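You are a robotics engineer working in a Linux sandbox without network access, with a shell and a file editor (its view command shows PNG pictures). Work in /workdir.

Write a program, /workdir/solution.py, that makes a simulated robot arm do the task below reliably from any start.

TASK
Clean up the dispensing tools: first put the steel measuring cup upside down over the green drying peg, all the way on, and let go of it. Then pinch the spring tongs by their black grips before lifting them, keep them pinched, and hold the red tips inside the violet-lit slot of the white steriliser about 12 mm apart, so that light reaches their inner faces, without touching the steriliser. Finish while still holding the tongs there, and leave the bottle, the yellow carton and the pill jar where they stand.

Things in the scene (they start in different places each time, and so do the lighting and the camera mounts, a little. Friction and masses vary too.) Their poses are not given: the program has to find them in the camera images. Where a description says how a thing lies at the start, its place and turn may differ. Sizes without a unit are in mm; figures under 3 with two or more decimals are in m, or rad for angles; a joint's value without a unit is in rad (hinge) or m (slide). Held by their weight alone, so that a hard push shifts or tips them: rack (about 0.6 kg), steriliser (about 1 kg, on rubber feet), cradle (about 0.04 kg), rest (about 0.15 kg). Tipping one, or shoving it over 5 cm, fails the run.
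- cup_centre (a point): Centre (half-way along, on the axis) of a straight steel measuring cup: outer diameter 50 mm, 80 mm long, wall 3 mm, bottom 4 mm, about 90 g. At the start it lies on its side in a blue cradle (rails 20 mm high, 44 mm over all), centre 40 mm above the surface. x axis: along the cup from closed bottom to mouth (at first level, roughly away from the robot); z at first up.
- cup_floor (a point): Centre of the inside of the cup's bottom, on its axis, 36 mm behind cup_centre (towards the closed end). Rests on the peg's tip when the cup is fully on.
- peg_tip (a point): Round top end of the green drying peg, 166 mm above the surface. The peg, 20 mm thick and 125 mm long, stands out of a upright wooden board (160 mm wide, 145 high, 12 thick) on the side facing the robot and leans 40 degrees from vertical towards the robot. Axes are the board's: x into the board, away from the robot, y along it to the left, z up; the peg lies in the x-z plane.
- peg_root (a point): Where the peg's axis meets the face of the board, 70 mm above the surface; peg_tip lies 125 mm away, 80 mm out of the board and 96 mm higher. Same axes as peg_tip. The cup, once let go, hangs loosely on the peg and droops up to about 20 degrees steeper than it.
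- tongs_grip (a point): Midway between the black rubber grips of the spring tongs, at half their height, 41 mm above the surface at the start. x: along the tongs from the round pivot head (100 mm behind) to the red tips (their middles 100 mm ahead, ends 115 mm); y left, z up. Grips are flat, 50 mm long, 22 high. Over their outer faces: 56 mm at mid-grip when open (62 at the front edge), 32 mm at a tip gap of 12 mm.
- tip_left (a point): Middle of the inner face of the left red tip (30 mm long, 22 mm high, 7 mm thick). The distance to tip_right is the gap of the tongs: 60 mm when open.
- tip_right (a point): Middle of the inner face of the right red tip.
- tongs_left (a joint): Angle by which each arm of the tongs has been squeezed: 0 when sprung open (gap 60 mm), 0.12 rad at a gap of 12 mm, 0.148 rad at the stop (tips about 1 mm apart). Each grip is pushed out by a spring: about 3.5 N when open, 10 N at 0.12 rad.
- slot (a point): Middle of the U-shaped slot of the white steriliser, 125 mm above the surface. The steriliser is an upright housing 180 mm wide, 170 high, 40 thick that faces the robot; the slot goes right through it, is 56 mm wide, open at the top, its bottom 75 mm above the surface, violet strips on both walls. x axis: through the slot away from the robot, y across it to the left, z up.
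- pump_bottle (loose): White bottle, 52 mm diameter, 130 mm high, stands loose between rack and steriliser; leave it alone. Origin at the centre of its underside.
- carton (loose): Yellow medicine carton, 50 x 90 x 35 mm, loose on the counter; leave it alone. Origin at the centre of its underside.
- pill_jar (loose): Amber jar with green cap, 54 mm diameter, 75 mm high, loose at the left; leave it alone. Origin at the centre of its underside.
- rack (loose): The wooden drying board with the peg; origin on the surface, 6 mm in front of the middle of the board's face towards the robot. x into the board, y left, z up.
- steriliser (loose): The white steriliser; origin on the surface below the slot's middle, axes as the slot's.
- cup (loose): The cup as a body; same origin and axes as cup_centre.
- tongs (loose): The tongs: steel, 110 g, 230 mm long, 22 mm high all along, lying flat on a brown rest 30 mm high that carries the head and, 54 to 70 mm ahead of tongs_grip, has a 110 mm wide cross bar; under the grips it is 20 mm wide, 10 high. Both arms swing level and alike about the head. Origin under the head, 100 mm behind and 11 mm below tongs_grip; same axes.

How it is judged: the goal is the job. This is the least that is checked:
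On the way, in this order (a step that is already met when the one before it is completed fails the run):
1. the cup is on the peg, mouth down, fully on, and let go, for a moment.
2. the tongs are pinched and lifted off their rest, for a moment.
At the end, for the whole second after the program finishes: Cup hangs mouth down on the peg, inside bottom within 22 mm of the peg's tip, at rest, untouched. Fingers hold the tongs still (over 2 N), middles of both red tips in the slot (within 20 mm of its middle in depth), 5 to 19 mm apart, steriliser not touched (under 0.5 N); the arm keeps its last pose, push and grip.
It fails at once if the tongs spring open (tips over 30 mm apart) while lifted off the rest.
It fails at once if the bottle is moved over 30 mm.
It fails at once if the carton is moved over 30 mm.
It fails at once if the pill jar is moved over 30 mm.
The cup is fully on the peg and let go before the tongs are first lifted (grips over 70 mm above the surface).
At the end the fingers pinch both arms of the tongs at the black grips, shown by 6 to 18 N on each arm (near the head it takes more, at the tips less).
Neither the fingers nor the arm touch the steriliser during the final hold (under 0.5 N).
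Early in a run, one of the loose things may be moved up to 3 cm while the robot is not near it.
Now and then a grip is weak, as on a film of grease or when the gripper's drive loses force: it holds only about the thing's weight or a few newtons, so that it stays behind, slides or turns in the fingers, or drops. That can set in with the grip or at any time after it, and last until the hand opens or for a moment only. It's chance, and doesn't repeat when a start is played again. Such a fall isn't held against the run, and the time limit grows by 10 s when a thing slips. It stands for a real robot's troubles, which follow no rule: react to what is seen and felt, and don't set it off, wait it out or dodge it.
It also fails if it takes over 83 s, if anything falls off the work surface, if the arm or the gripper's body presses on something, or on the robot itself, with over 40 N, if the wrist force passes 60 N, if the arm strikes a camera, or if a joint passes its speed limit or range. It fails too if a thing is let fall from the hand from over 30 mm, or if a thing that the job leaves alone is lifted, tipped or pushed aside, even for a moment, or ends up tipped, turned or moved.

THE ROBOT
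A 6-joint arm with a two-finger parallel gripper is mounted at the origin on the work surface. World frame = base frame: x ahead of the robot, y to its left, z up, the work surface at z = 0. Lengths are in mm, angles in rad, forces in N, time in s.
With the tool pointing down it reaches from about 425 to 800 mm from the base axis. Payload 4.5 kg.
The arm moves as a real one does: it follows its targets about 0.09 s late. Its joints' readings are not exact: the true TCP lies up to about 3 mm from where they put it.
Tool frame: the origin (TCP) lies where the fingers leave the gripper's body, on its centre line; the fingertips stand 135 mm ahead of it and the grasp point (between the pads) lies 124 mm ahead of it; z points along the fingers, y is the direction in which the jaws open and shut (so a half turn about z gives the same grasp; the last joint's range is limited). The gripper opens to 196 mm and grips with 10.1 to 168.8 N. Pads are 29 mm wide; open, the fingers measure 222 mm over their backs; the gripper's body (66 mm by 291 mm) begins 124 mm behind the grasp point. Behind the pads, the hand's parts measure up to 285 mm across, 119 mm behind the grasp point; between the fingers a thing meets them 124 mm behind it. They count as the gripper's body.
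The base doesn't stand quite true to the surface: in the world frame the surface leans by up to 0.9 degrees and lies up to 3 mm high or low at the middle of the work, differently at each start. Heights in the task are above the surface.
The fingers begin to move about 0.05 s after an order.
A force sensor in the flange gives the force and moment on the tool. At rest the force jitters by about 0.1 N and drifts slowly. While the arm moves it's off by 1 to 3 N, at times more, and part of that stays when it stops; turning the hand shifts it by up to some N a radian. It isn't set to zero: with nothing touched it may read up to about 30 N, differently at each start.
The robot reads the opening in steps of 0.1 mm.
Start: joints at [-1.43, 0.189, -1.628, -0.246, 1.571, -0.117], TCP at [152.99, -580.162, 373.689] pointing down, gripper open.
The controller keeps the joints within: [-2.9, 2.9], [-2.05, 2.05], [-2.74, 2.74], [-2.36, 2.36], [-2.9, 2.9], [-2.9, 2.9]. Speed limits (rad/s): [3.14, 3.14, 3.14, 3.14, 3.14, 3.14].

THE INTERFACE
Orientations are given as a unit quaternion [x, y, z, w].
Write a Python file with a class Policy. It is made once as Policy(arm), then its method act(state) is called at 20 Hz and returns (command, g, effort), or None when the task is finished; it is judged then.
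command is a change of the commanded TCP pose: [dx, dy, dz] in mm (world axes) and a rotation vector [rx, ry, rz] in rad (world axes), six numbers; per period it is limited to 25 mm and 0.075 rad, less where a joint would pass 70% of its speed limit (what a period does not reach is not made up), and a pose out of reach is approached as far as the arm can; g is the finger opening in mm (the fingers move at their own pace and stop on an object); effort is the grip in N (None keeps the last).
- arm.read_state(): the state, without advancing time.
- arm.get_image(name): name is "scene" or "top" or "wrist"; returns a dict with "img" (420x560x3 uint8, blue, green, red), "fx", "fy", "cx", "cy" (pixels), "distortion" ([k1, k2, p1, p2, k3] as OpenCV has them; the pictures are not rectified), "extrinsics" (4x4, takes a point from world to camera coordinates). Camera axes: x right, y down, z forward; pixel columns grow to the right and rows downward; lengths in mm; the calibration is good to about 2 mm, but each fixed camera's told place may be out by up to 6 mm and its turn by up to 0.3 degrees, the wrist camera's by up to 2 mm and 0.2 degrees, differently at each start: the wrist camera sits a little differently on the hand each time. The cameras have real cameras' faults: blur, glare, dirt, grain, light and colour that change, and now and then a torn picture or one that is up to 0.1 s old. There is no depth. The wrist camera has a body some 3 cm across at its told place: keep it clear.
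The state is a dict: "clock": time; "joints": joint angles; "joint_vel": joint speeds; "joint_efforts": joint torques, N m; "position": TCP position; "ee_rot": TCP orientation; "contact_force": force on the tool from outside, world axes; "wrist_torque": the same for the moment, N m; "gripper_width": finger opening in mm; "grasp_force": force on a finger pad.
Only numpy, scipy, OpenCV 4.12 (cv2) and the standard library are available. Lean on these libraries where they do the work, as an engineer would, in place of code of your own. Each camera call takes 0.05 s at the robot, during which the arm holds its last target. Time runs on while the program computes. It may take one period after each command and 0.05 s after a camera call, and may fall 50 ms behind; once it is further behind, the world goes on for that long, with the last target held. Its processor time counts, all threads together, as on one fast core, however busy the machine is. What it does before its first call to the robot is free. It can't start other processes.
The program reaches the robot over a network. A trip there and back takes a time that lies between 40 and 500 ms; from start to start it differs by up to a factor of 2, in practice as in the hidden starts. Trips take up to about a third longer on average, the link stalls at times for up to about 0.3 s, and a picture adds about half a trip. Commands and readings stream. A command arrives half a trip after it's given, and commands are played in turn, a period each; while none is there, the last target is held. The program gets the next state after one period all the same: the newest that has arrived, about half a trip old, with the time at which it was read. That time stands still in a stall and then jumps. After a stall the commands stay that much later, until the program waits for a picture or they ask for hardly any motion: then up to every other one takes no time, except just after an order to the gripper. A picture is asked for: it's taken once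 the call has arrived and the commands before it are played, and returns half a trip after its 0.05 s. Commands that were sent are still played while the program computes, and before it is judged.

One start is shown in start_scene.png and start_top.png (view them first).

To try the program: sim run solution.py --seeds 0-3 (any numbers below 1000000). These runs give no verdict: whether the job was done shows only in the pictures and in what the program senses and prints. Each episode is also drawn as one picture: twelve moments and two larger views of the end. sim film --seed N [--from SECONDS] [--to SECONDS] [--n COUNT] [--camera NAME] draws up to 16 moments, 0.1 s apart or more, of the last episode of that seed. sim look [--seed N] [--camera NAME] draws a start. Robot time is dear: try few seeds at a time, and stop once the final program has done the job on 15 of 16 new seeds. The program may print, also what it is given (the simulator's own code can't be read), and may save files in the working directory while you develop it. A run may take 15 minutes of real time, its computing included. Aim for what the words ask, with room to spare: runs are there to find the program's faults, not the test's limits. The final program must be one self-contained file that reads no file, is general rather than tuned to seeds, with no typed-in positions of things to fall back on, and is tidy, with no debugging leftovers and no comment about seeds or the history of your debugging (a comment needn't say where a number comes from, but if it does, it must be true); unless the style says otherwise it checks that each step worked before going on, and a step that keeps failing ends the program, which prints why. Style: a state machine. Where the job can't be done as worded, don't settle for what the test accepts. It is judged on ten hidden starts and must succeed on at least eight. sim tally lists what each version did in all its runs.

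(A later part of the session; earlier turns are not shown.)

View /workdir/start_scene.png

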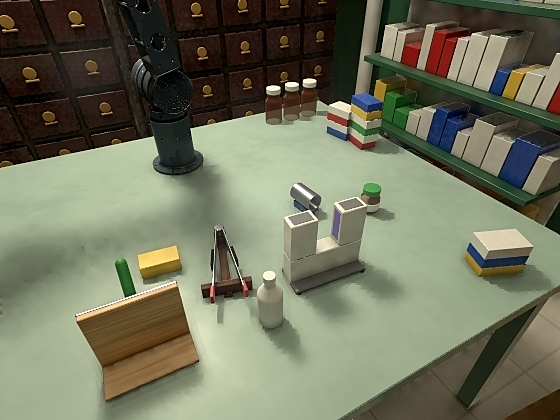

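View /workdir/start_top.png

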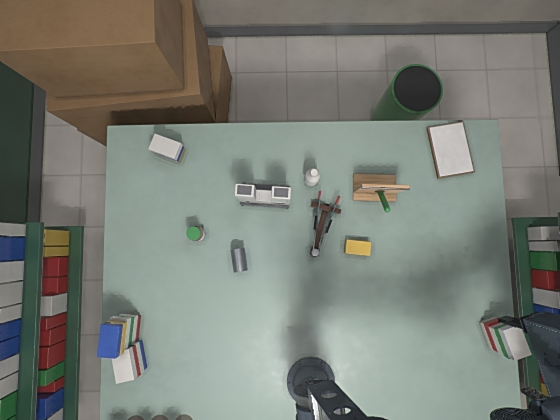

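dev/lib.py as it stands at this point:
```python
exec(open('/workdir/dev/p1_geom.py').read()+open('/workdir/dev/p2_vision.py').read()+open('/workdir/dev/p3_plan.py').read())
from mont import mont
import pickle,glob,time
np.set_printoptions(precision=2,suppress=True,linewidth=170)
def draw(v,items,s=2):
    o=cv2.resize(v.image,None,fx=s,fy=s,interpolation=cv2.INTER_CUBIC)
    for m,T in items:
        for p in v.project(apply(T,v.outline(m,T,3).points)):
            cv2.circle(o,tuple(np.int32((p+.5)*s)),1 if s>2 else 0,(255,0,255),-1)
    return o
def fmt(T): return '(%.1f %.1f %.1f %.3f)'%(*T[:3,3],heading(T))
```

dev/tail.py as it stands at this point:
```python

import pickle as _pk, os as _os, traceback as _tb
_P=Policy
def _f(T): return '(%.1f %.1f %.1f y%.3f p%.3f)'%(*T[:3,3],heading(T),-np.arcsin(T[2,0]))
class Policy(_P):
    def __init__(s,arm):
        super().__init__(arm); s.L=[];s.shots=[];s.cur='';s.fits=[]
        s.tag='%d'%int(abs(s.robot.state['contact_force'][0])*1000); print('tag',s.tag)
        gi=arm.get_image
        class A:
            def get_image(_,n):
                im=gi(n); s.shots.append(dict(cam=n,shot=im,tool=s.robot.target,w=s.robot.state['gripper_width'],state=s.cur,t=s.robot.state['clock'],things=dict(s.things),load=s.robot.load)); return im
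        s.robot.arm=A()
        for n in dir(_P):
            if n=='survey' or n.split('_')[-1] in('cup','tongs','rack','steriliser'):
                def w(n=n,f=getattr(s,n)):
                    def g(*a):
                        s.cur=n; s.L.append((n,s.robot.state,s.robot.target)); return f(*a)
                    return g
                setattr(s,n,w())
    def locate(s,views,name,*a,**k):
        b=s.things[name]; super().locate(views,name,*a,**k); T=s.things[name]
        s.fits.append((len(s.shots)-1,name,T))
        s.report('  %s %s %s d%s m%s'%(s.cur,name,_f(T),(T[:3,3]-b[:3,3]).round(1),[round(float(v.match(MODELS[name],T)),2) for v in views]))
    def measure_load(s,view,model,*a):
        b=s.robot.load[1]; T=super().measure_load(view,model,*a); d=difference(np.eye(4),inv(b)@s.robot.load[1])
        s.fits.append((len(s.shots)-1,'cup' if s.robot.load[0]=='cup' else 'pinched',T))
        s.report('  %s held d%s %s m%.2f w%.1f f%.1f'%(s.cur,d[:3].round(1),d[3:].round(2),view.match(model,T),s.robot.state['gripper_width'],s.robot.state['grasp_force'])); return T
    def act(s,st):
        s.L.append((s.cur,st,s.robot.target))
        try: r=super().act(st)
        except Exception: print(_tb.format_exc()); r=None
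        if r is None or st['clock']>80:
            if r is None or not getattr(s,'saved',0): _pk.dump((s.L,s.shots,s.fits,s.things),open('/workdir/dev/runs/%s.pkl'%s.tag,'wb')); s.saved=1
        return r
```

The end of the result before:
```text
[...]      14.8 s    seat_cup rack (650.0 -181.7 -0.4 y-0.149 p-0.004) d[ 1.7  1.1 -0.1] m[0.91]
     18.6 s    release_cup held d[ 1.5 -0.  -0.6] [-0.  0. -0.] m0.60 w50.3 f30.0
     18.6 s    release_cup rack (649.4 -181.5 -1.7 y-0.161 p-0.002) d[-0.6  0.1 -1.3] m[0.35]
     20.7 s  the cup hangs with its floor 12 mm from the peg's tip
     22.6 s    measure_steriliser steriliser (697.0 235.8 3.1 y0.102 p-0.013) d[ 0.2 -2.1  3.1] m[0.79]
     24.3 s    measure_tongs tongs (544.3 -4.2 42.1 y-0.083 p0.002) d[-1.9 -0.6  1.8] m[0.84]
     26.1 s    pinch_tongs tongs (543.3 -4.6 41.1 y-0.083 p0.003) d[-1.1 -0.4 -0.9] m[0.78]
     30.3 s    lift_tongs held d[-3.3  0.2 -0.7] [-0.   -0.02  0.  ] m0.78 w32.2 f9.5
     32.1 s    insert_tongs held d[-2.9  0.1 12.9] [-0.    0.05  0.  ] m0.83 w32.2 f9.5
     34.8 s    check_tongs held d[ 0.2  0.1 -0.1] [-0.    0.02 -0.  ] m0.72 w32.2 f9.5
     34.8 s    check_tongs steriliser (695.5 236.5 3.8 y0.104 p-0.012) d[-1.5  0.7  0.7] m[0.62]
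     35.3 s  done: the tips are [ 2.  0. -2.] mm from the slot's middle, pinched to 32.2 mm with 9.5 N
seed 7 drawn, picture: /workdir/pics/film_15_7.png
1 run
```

```bash
cd /workdir/dev; cat > show.py <<'E'
from lib import *
import sys
L,shots,fits,things=pickle.load(open('runs/%s.pkl'%sys.argv[1],'rb'))
out=[]
for i,s in enumerate(shots):
    if len(sys.argv)>2 and i not in eval(sys.argv[2]):continue
    v=View(s['shot']);it=[(PINCHED_TONGS if n=='pinched' else MODELS[n],T) for k,n,T in fits if k==i]
    if s['state']=='check_cup' and i+1<len(shots): it=[(MODELS['cup'],shots[i+1]['things']['cup'])]
    o=draw(v,it,3);o=o[:290*3,60*3:540*3] if s['cam']=='wrist' else o[100*3:390*3,40*3:520*3]
    o=o.copy();cv2.putText(o,'%d %s %.1f'%(i,s['state'],s['t']),(10,40),0,1.5,(0,0,255),3);out.append(o)
mont(out,'m.png',3,.46)
E
python3 show.py 3370
cat > forces.py <<'E'
from lib import *
import sys
L,shots,fits,things=pickle.load(open('runs/%s.pkl'%sys.argv[1],'rb'));a,b,k=float(sys.argv[2]),float(sys.argv[3]),int(sys.argv[4])
for n,s,T in L[::k]:
    if a<=s['clock']<=b: print(n,'%.2f'%s['clock'],s['position'].round(1),(T[:3,3]-s['position']).round(1),s['contact_force'].round(1),s['wrist_torque'],'w %.1f f %.1f'%(s['gripper_width'],s['grasp_force']))
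E
python3 forces.py 3370 7 20 3;python3 forces.py 3370 27 36 3
```

View /workdir/dev/m.png

View /workdir/pics/film_15_7.png

```text
grasp_cup 7.07 [414.5 202.7 210.6] [-0.2 -0.1 -0.8] [-0.5 -9.7  0.8] [ 0.    0.93 -0.17] w 78.0 f 0.0
grasp_cup 7.64 [414.3 202.6 210.2] [-0.1  0.  -0.5] [ 0.4 -9.3  1.1] [ 0.01  0.88 -0.16] w 78.0 f 0.0
grasp_cup 7.79 [414.3 202.6 210.2] [-0.6 -0.1 -1.2] [ 0.3 -9.5  1.2] [ 0.01  0.88 -0.16] w 78.0 f 0.0
grasp_cup 7.94 [414.2 202.6 210. ] [-0.8 -0.2 -1.5] [ 0.3 -9.4  1.3] [ 0.01  0.88 -0.16] w 78.0 f 0.0
grasp_cup 8.09 [413.6 202.4 209.2] [-0.2 -0.  -0.7] [ 0.1 -9.7  0.7] [ 0.01  0.9  -0.16] w 78.0 f 0.0
grasp_cup 8.24 [413.4 202.3 208.9] [ 0.   0.1 -0.5] [ -0.1 -10.    0.6] [ 0.01  0.9  -0.18] w 78.0 f 0.0
grasp_cup 8.39 [413.4 202.3 208.9] [ 1.4 -0.2 -4.4] [-0.1 -9.7  0.9] [ 0.    0.89 -0.17] w 78.0 f 0.0
grasp_cup 8.53 [413.5 202.4 208.5] [  4.7  -0.8 -13.6] [ -0.1 -10.    1.7] [-0.01  0.87 -0.18] w 78.0 f 0.0
grasp_cup 8.69 [415.  202.3 203.2] [  7.   -1.4 -18.7] [-0.  -9.6  1.6] [ 0.02  0.87 -0.16] w 78.0 f 0.0
grasp_cup 8.82 [417.6 201.7 195. ] [  8.1  -1.4 -21. ] [-0.3 -9.4  1.3] [ 0.01  0.9  -0.16] w 78.0 f 0.0
grasp_cup 8.99 [421.8 200.9 183.2] [  7.8  -1.3 -20. ] [-0.1 -8.9  1.3] [ 0.01  0.89 -0.16] w 78.0 f 0.0
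grasp_cup 9.13 [425.3 200.3 173.5] [  7.5  -1.3 -19.2] [ 0.4 -9.9  0.8] [ 0.01  0.88 -0.16] w 78.0 f 0.0
grasp_cup 9.26 [428.5 199.7 164.5] [  5.1  -0.9 -12.4] [-0.1 -9.8 -0.1] [ 0.    0.89 -0.16] w 78.0 f 0.0
grasp_cup 9.43 [432.2 199.  154.3] [ 1.4 -0.2 -2.1] [-0.6 -9.7 -0.1] [ 0.01  0.9  -0.16] w 78.0 f 0.0
grasp_cup 9.58 [433.3 198.9 152.3] [ 0.3 -0.  -0.2] [-0.1 -9.3  0.9] [ 0.02  0.88 -0.16] w 78.0 f 0.0
grasp_cup 9.74 [433.5 198.9 152.5] [ 0.1 -0.  -0.4] [-0.5 -9.5  1.4] [ 0.01  0.88 -0.16] w 78.0 f 0.0
grasp_cup 9.89 [433.6 198.9 152.5] [ 0.   0.  -0.4] [-0.3 -9.6  1.6] [ 0.    0.89 -0.16] w 73.2 f 0.0
grasp_cup 10.03 [433.6 198.9 152.5] [ 0.  -0.  -0.4] [ -0.2 -10.2   1.5] [-0.02  0.84 -0.17] w 50.3 f 30.0
grasp_cup 10.19 [433.6 198.9 152.5] [ 0.  -0.  -0.4] [-0.3 -9.4  1.6] [ 0.03  0.87 -0.15] w 50.3 f 30.0
lift_cup 10.29 [433.6 198.9 152.5] [ 0.  -0.   0.9] [-0.3 -9.1  1.2] [ 0.03  0.88 -0.15] w 50.3 f 30.0
lift_cup 10.44 [433.6 198.9 152.5] [-0.  -0.  12.4] [-0.5 -9.3  1.3] [ 0.03  0.87 -0.15] w 50.3 f 30.0
lift_cup 10.59 [433.6 198.8 154.2] [ 0.1  0.  28.7] [ 0.  -9.4 -1.1] [ 0.03  1.03 -0.16] w 50.3 f 30.0
lift_cup 10.74 [433.5 198.8 166.6] [ 0.1  0.  33.8] [-0.7 -9.4 -0.6] [ 0.01  1.   -0.17] w 50.3 f 30.0
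lift_cup 10.87 [433.5 198.8 181.5] [ 0.1  0.  29.5] [-0.2 -9.6  0.2] [ 0.01  0.96 -0.17] w 50.3 f 30.0
lift_cup 11.03 [433.6 198.9 199.9] [ 0.   0.  12.3] [ 0.8 -9.1  0.6] [ 0.02  0.93 -0.16] w 50.3 f 30.0
lift_cup 11.18 [433.6 198.9 211. ] [-0.  -0.   1.1] [-0.5 -9.7  1.2] [ 0.01  0.9  -0.16] w 50.3 f 30.0
lift_cup 11.34 [433.5 198.8 212.2] [ 0.1  0.  -0.1] [ 0.3 -9.9  0.1] [ 0.01  0.95 -0.18] w 50.3 f 30.0
carry_cup 12.05 [433.6 198.9 212.5] [0.5 0.2 1.5] [  0.3 -10.1  -0.4] [ 0.02  0.94 -0.17] w 50.3 f 30.0
carry_cup 12.22 [433.6 198.9 212.6] [ 4.3  1.5 19.8] [  0.6 -10.2  -0.3] [ 0.    0.96 -0.18] w 50.3 f 30.0
carry_cup 12.37 [434.6 199.2 216.9] [ 5.8  2.1 47.2] [-0.9 -9.5 -2.4] [ 0.02  1.1  -0.17] w 50.3 f 30.0
carry_cup 12.51 [438.1 200.5 235.4] [ 0.1  0.1 62.7] [-0.7 -9.8 -2. ] [ 0.04  1.01 -0.16] w 50.3 f 30.0
carry_cup 12.66 [440.5 201.3 267.4] [-6.3 -2.3 52.3] [ 0.4 -8.3 -1.3] [ 0.03  0.9  -0.15] w 50.3 f 30.0
carry_cup 12.82 [437.8 200.3 302.6] [-3.7 -1.7 19.5] [ 0.5 -9.3  2.1] [ 0.    0.88 -0.16] w 50.3 f 30.0
carry_cup 12.97 [434.4 199.1 321.2] [14.4 -8.8 -0.5] [-0.7 -9.3  2.4] [-0.01  0.9  -0.17] w 50.3 f 30.0
carry_cup 13.11 [434.7 198.2 322.6] [ 47.6 -31.1  -4.7] [-2.9 -8.8  0.7] [ 0.12  1.21 -0.15] w 50.3 f 30.0
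carry_cup 13.26 [450.7 189.2 321.3] [ 63.6 -51.7  -5.7] [-2.  -7.3 -0.3] [ 0.27  1.1  -0.12] w 50.3 f 30.0
carry_cup 13.42 [485.2 164.8 318.5] [ 56.6 -61.2  -4.3] [-0.2 -9.2 -0.5] [ 0.28  0.61 -0.13] w 50.3 f 30.0
carry_cup 13.57 [516.9 134.8 316.3] [ 47.1 -68.8  -2.7] [ 0.7 -9.4 -0.6] [ 0.38  0.34 -0.11] w 50.3 f 30.0
carry_cup 13.72 [543.9 100.5 314.9] [ 36.4 -75.   -0.9] [ 0.2 -9.3 -1.9] [ 0.45  0.08 -0.09] w 50.3 f 30.0
carry_cup 13.87 [565.6  62.6 314.4] [ 24.8 -79.5   0.9] [ 0.7 -8.7 -1.9] [ 0.49 -0.23 -0.08] w 50.3 f 30.0
carry_cup 14.02 [581.5  21.9 314.9] [ 12.6 -82.3   2.8] [ 1.1 -9.4 -1.1] [ 0.5  -0.52 -0.05] w 50.3 f 30.0
carry_cup 14.17 [591.  -20.7 316.4] [  0.2 -83.1   4.6] [ 1.5 -9.3  0.8] [ 0.46 -0.79 -0.03] w 50.3 f 30.0
carry_cup 14.32 [594.1 -64.2 318.8] [ -9.9 -74.1   5.5] [ 1.1 -9.2 -0.8] [ 0.39 -1.07 -0.01] w 50.3 f 30.0
carry_cup 14.47 [ 590.6 -107.4  322.1] [ -8.7 -39.    3.1] [  1.5 -10.5  -0.8] [ 0.21 -1.3   0.06] w 50.3 f 30.0
carry_cup 14.61 [ 584.2 -138.1  324.9] [-2.3 -8.2  0.3] [  0.7 -12.4  -1.2] [-0.09 -1.36  0.2 ] w 50.3 f 30.0
carry_cup 14.77 [ 581.9 -146.4  325.8] [ 0.   0.1 -0.6] [  1.4 -10.    0.1] [ 0.17 -1.47  0.04] w 50.3 f 30.0
seat_cup 15.30 [ 581.9 -146.5  325.6] [ 0.1  0.1 -0.5] [ 1.3 -9.6  0.1] [ 0.22 -1.49  0.01] w 50.3 f 30.0
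seat_cup 15.45 [ 581.9 -146.5  325.6] [ 3.6 -0.1 -4.1] [ 1.4 -9.3 -0.1] [ 0.23 -1.5   0.01] w 50.3 f 30.0
seat_cup 15.60 [ 582.3 -146.4  325.1] [ 10.9  -0.6 -11.6] [ 0.6 -9.6  0.6] [ 0.21 -1.43  0.01] w 50.3 f 30.0
seat_cup 15.74 [ 586.5 -146.7  320.7] [ 10.2  -0.5 -10.8] [ 1.2 -9.5  0.1] [ 0.23 -1.44  0.01] w 50.3 f 30.0
seat_cup 15.89 [ 593.5 -147.1  313.2] [ 3.3 -0.1 -3.4] [ 1.8 -9.3 -0.3] [ 0.24 -1.6   0.03] w 50.3 f 30.0
seat_cup 16.04 [ 596.5 -147.3  310. ] [ 0.3  0.1 -0.2] [ 1.3 -9.5  0.2] [ 0.23 -1.54  0.02] w 50.3 f 30.0
seat_cup 16.20 [ 596.8 -147.3  310.1] [ 0.8 -0.  -1.3] [ 1.  -9.6  0.3] [ 0.23 -1.49  0.01] w 50.3 f 30.0
seat_cup 16.35 [ 596.9 -147.2  310.1] [ 4.2 -0.5 -5.4] [ 0.7 -9.6 -0.4] [ 0.22 -1.49  0.02] w 50.3 f 30.0
seat_cup 16.50 [ 598.2 -147.5  309. ] [ 7.2 -0.9 -9.3] [ 0.7 -9.3  0.9] [ 0.23 -1.43  0.01] w 50.3 f 30.0
seat_cup 16.64 [ 601.6 -147.9  304.7] [  8.1  -1.1 -10.1] [ 1.1 -9.1  0.5] [ 0.23 -1.48  0.01] w 50.3 f 30.0
seat_cup 16.78 [ 605.6 -148.4  299.7] [  8.3  -1.1 -10.2] [ 1.4 -9.5  0.2] [ 0.23 -1.5   0.  ] w 50.3 f 30.0
seat_cup 16.95 [ 610.3 -149.1  294. ] [ 7.9 -1.  -9.7] [ 0.8 -9.3  0.7] [ 0.23 -1.48  0.02] w 50.3 f 30.0
seat_cup 17.10 [ 614.5 -149.6  289. ] [ 7.9 -1.1 -9.8] [ 1.4 -9.3 -0.1] [ 0.23 -1.51  0.01] w 50.3 f 30.0
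seat_cup 17.24 [ 618.4 -150.2  284.5] [  8.3  -1.1 -10.3] [ 1.5 -9.4  0.6] [ 0.23 -1.49  0.01] w 50.3 f 30.0
seat_cup 17.40 [ 622.9 -150.8  279.1] [  8.1  -1.1 -10. ] [ 0.6 -9.7  0.5] [ 0.22 -1.48  0.01] w 50.3 f 30.0
seat_cup 17.55 [ 627.2 -151.4  274. ] [  8.1  -1.1 -10. ] [ 1.3 -9.   0.1] [ 0.22 -1.49  0.01] w 50.3 f 30.0
seat_cup 17.70 [ 631.4 -151.9  268.9] [  8.1  -1.1 -10. ] [ 1.  -9.6 -0.1] [ 0.23 -1.49  0.02] w 50.3 f 30.0
seat_cup 17.84 [ 635.5 -152.5  264.1] [  8.3  -1.1 -10.3] [ 1.  -9.3 -0.3] [ 0.24 -1.49  0.01] w 50.3 f 30.0
seat_cup 17.99 [ 639.7 -153.1  259. ] [  8.3  -1.1 -10.3] [ 1.3 -9.9  1. ] [ 0.22 -1.48  0.01] w 50.3 f 30.0
seat_cup 18.13 [ 643.8 -153.6  254.2] [  8.3  -1.1 -10.3] [ 0.5 -9.5 -0.4] [ 0.22 -1.48  0.02] w 50.3 f 30.0
seat_cup 18.29 [ 648.3 -154.2  248.8] [ 5.4 -0.7 -6.9] [ 0.7 -9.8 -0.1] [ 0.23 -1.49  0.02] w 50.3 f 30.0
seat_cup 18.44 [ 652.1 -154.7  244.1] [ 1.7 -0.2 -2.3] [ 1.4 -9.8  0.1] [ 0.22 -1.54  0.02] w 50.3 f 30.0
seat_cup 18.60 [ 653.6 -155.   242.2] [ 0.1 -0.  -0.3] [ 1.1 -9.7 -0.1] [ 0.22 -1.51  0.02] w 50.3 f 30.0
release_cup 19.03 [ 653.8 -155.   242.3] [-0.   0.  -0.4] [ 0.8 -9.7  0.3] [ 0.23 -1.48  0.01] w 50.3 f 30.0
release_cup 19.18 [ 653.8 -155.   242.3] [-0.   0.  -0.4] [ 1.  -9.5  0.3] [ 0.22 -1.47  0.01] w 51.2 f 0.5
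release_cup 19.32 [ 653.8 -155.   242.3] [-0.   0.  -0.4] [ 0.8 -9.8  1.1] [ 0.19 -1.38  0.02] w 76.1 f 0.0
release_cup 19.48 [ 653.8 -155.   242.3] [-0.   0.  -0.4] [ 0.7 -9.7  0.8] [ 0.2  -1.38  0.01] w 98.9 f 0.0
release_cup 19.63 [ 653.8 -155.   242.3] [-0.   0.  -0.4] [ 1.1 -9.6  0.9] [ 0.19 -1.38  0.01] w 99.9 f 0.0
release_cup 19.78 [ 653.8 -155.   242.3] [ 0.2  0.1 -0.1] [ 0.8 -9.6  0.7] [ 0.19 -1.39  0.02] w 100.0 f 0.0
release_cup 19.93 [ 653.8 -155.   242.3] [ 7.2  2.3 11.6] [ 0.8 -9.5  0.5] [ 0.19 -1.38  0.01] w 100.0 f 0.0
pinch_tongs 27.02 [494.3  -0.7 214.7] [ 0.6 -0.1 -2.8] [  0.  -10.1   1.2] [-0.11  0.72 -0.15] w 84.0 f 0.0
pinch_tongs 27.18 [494.3  -0.8 214.6] [  3.4  -0.2 -12.5] [-0.4 -9.6  1.3] [-0.11  0.71 -0.14] w 84.0 f 0.0
pinch_tongs 27.32 [495.3  -0.9 211.4] [  5.9  -0.4 -21.6] [-0.6 -9.7  2.4] [-0.1   0.7  -0.14] w 84.0 f 0.0
pinch_tongs 27.46 [497.3  -1.3 202.2] [  7.3  -0.3 -24.7] [ -0.3 -10.    1.1] [-0.11  0.73 -0.15] w 84.0 f 0.0
pinch_tongs 27.62 [500.8  -1.8 189.1] [  7.4  -0.1 -23.9] [-0.1 -9.8  1.4] [-0.14  0.71 -0.16] w 84.0 f 0.0
pinch_tongs 27.77 [504.5  -2.1 176. ] [  5.9   0.1 -18.6] [-0.6 -9.8  1. ] [-0.12  0.7  -0.15] w 84.0 f 0.0
pinch_tongs 27.86 [506.4  -2.3 169.2] [  4.2   0.2 -12.6] [ 0.  -9.8  1.4] [-0.11  0.7  -0.15] w 84.0 f 0.0
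pinch_tongs 28.07 [509.8  -2.4 157.4] [ 0.8  0.3 -0.8] [-0.3 -9.8  0.8] [-0.11  0.71 -0.16] w 84.0 f 0.0
pinch_tongs 28.22 [510.4  -2.1 156.8] [ 0.2  0.1 -0.3] [-0.5 -9.6  1.3] [-0.11  0.71 -0.14] w 84.0 f 0.0
pinch_tongs 28.35 [510.5  -2.  156.9] [ 0.  -0.  -0.4] [-0.2 -9.7  1.3] [-0.11  0.71 -0.15] w 84.0 f 0.0
pinch_tongs 28.52 [510.6  -2.  157. ] [ 0.  -0.  -0.4] [-0.4 -9.8  1.3] [-0.11  0.71 -0.15] w 71.9 f 0.0
pinch_tongs 28.68 [510.7  -2.1 157. ] [-0.1  0.  -0.5] [-0.4 -9.9  1.9] [-0.24  0.6  -0.19] w 40.3 f 7.2
pinch_tongs 28.82 [510.7  -2.1 157.1] [-0.1  0.1 -0.6] [-0.4 -9.9  2.7] [-0.22  0.55 -0.22] w 32.6 f 9.7
pinch_tongs 28.97 [510.7  -2.1 157.1] [-0.1  0.1 -0.6] [-0.4 -9.9  2.7] [-0.23  0.56 -0.22] w 32.2 f 9.9
lift_tongs 29.07 [510.7  -2.1 157.1] [-0.1  0.1 -0.3] [ -0.5 -10.1   2.5] [-0.23  0.56 -0.23] w 32.2 f 9.9
lift_tongs 29.21 [510.7  -2.1 157.1] [-0.1  0.1  7.3] [-0.1 -9.9  2.7] [-0.23  0.55 -0.23] w 32.2 f 9.9
lift_tongs 29.38 [510.6  -2.1 157.3] [-0.   0.  25.1] [ 0.2 -9.7 -0.3] [-0.12  0.69 -0.15] w 32.2 f 9.5
lift_tongs 29.51 [510.2  -2.  163.3] [ 0.4 -0.  37.7] [ 0.1 -9.2 -1.3] [-0.1   0.84 -0.15] w 32.2 f 9.5
lift_tongs 29.68 [510.4  -2.1 182.6] [ 0.2  0.  36.5] [-0.9 -9.8 -0.8] [-0.1   0.8  -0.15] w 32.2 f 9.5
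lift_tongs 29.82 [510.5  -2.1 201.4] [ 0.1  0.  28.9] [-0.2 -9.6 -0.7] [-0.1   0.79 -0.15] w 32.2 f 9.5
lift_tongs 29.97 [510.5  -2.1 218.4] [ 0.1  0.  13.2] [-0.1 -9.9  0.6] [-0.11  0.77 -0.15] w 32.2 f 9.5
lift_tongs 30.12 [510.6  -2.1 230.2] [-0.   0.1  1.4] [-0.6 -9.8  0.7] [-0.1   0.76 -0.15] w 32.2 f 9.5
lift_tongs 30.27 [510.5  -2.1 231.6] [0.1 0.  0. ] [ -0.6 -10.   -0.1] [-0.1   0.8  -0.15] w 32.2 f 9.5
carry_tongs 30.83 [510.6  -2.1 231.9] [ 0.5  2.9 -0.2] [-0.4 -9.4 -0.4] [-0.1   0.8  -0.15] w 32.2 f 9.5
carry_tongs 30.98 [510.6  -2.  232. ] [ 4.4 29.3  0.9] [-0.7 -9.6 -0.6] [-0.14  0.81 -0.15] w 32.2 f 9.5
carry_tongs 31.12 [511.6   3.5 232.6] [ 6.7 66.8  2.3] [ -0.1 -11.1   0.4] [-0.19  0.8  -0.18] w 32.2 f 9.5
carry_tongs 31.28 [515.6  31.7 234.4] [ 2.2 82.2  2.6] [ -0.4 -11.2   0.7] [-0.31  0.77 -0.21] w 32.2 f 9.5
carry_tongs 31.42 [518.3  69.5 236.2] [-4.7 87.8  3. ] [-0.2 -9.9  1.1] [-0.17  0.75 -0.14] w 32.2 f 9.5
carry_tongs 31.58 [517.6 118.2 238.6] [-11.1  79.3   2.8] [ -0.  -10.2  -1.5] [-0.2   0.75 -0.15] w 32.2 f 9.5
carry_tongs 31.72 [513.8 156.8 240.5] [-11.2  57.1   1.7] [ -0.  -10.3   0. ] [-0.2   0.75 -0.14] w 32.2 f 9.5
carry_tongs 31.88 [506.1 199.6 242.9] [-3.6 14.9 -0.6] [-0.6 -6.1 -1. ] [ 0.12  0.85 -0.03] w 32.2 f 9.5
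carry_tongs 32.01 [502.8 213.2 243.5] [-0.3  1.3 -1.2] [-1.8 -8.4 -0.2] [-0.04  0.84 -0.07] w 32.2 f 9.5
insert_tongs 32.46 [502.5 214.4 242.7] [-0.   0.1 -0.5] [ -0.9 -10.1   0.1] [-0.25  0.78 -0.14] w 32.2 f 9.5
insert_tongs 32.62 [502.5 214.4 242.7] [-0.2  0.  -2.3] [-0.7 -9.9  0. ] [-0.26  0.79 -0.13] w 32.2 f 9.5
insert_tongs 32.77 [502.7 214.5 242.4] [-1.  -0.1 -6.5] [-0.7 -9.9 -0.2] [-0.26  0.77 -0.14] w 32.2 f 9.5
insert_tongs 32.92 [502.6 214.3 240.2] [-1.5 -0.1 -8.9] [ -1.  -10.1   0.3] [-0.26  0.8  -0.14] w 32.2 f 9.5
insert_tongs 33.05 [502.  214.2 236.2] [-1.2 -0.  -7.8] [-1.9 -9.9  0. ] [-0.27  0.85 -0.14] w 32.2 f 9.5
insert_tongs 33.22 [501.3 214.1 231.1] [-0.5  0.1 -3. ] [-1.  -9.9  0.2] [-0.26  0.89 -0.14] w 32.2 f 9.5
insert_tongs 33.36 [500.9 214.  228.6] [-0.1  0.1 -0.5] [ -0.5 -10.   -0.4] [-0.27  0.93 -0.14] w 32.2 f 9.5
insert_tongs 33.50 [500.8 214.1 228.5] [ 0.1  0.1 -0.4] [ -0.6 -10.2   0.1] [-0.26  0.91 -0.14] w 32.2 f 9.5
insert_tongs 33.67 [500.8 214.1 228.5] [ 5.1  0.6 -0.3] [ -0.8 -10.3   0.1] [-0.27  0.91 -0.14] w 32.2 f 9.5
insert_tongs 33.81 [501.  214.2 228.4] [17.   1.7 -0. ] [ -1.9 -10.6   0.1] [-0.31  1.04 -0.16] w 32.2 f 9.5
insert_tongs 33.97 [507.4 215.2 228.5] [23.5  2.1 -0. ] [-2.4 -9.6 -0.6] [-0.27  1.02 -0.13] w 32.2 f 9.5
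insert_tongs 34.10 [518.5 216.2 228.7] [25.4  2.4 -0.1] [-1.6 -9.8  0.4] [-0.26  0.93 -0.13] w 32.2 f 9.5
insert_tongs 34.26 [532.2 217.4 228.9] [24.4  2.5 -0.1] [ -1.5 -10.3   0.4] [-0.28  0.93 -0.14] w 32.2 f 9.5
insert_tongs 34.42 [545.9 218.8 229. ] [18.6  1.9 -0.1] [-0.4 -9.6 -0.5] [-0.27  0.92 -0.14] w 32.2 f 9.5
insert_tongs 34.56 [557.6 220.  229.2] [ 7.8  0.8 -0.3] [-0.6 -9.5 -0.1] [-0.26  0.85 -0.14] w 32.2 f 9.5
insert_tongs 34.71 [564.5 220.6 229.3] [ 0.9  0.2 -0.4] [-0.3 -9.7 -0.1] [-0.27  0.85 -0.14] w 32.2 f 9.5
check_tongs 34.81 [565.3 220.7 229.3] [ 0.1  0.  -0.3] [ -1.3 -10.2  -0.2] [-0.27  0.91 -0.14] w 32.2 f 9.5
```

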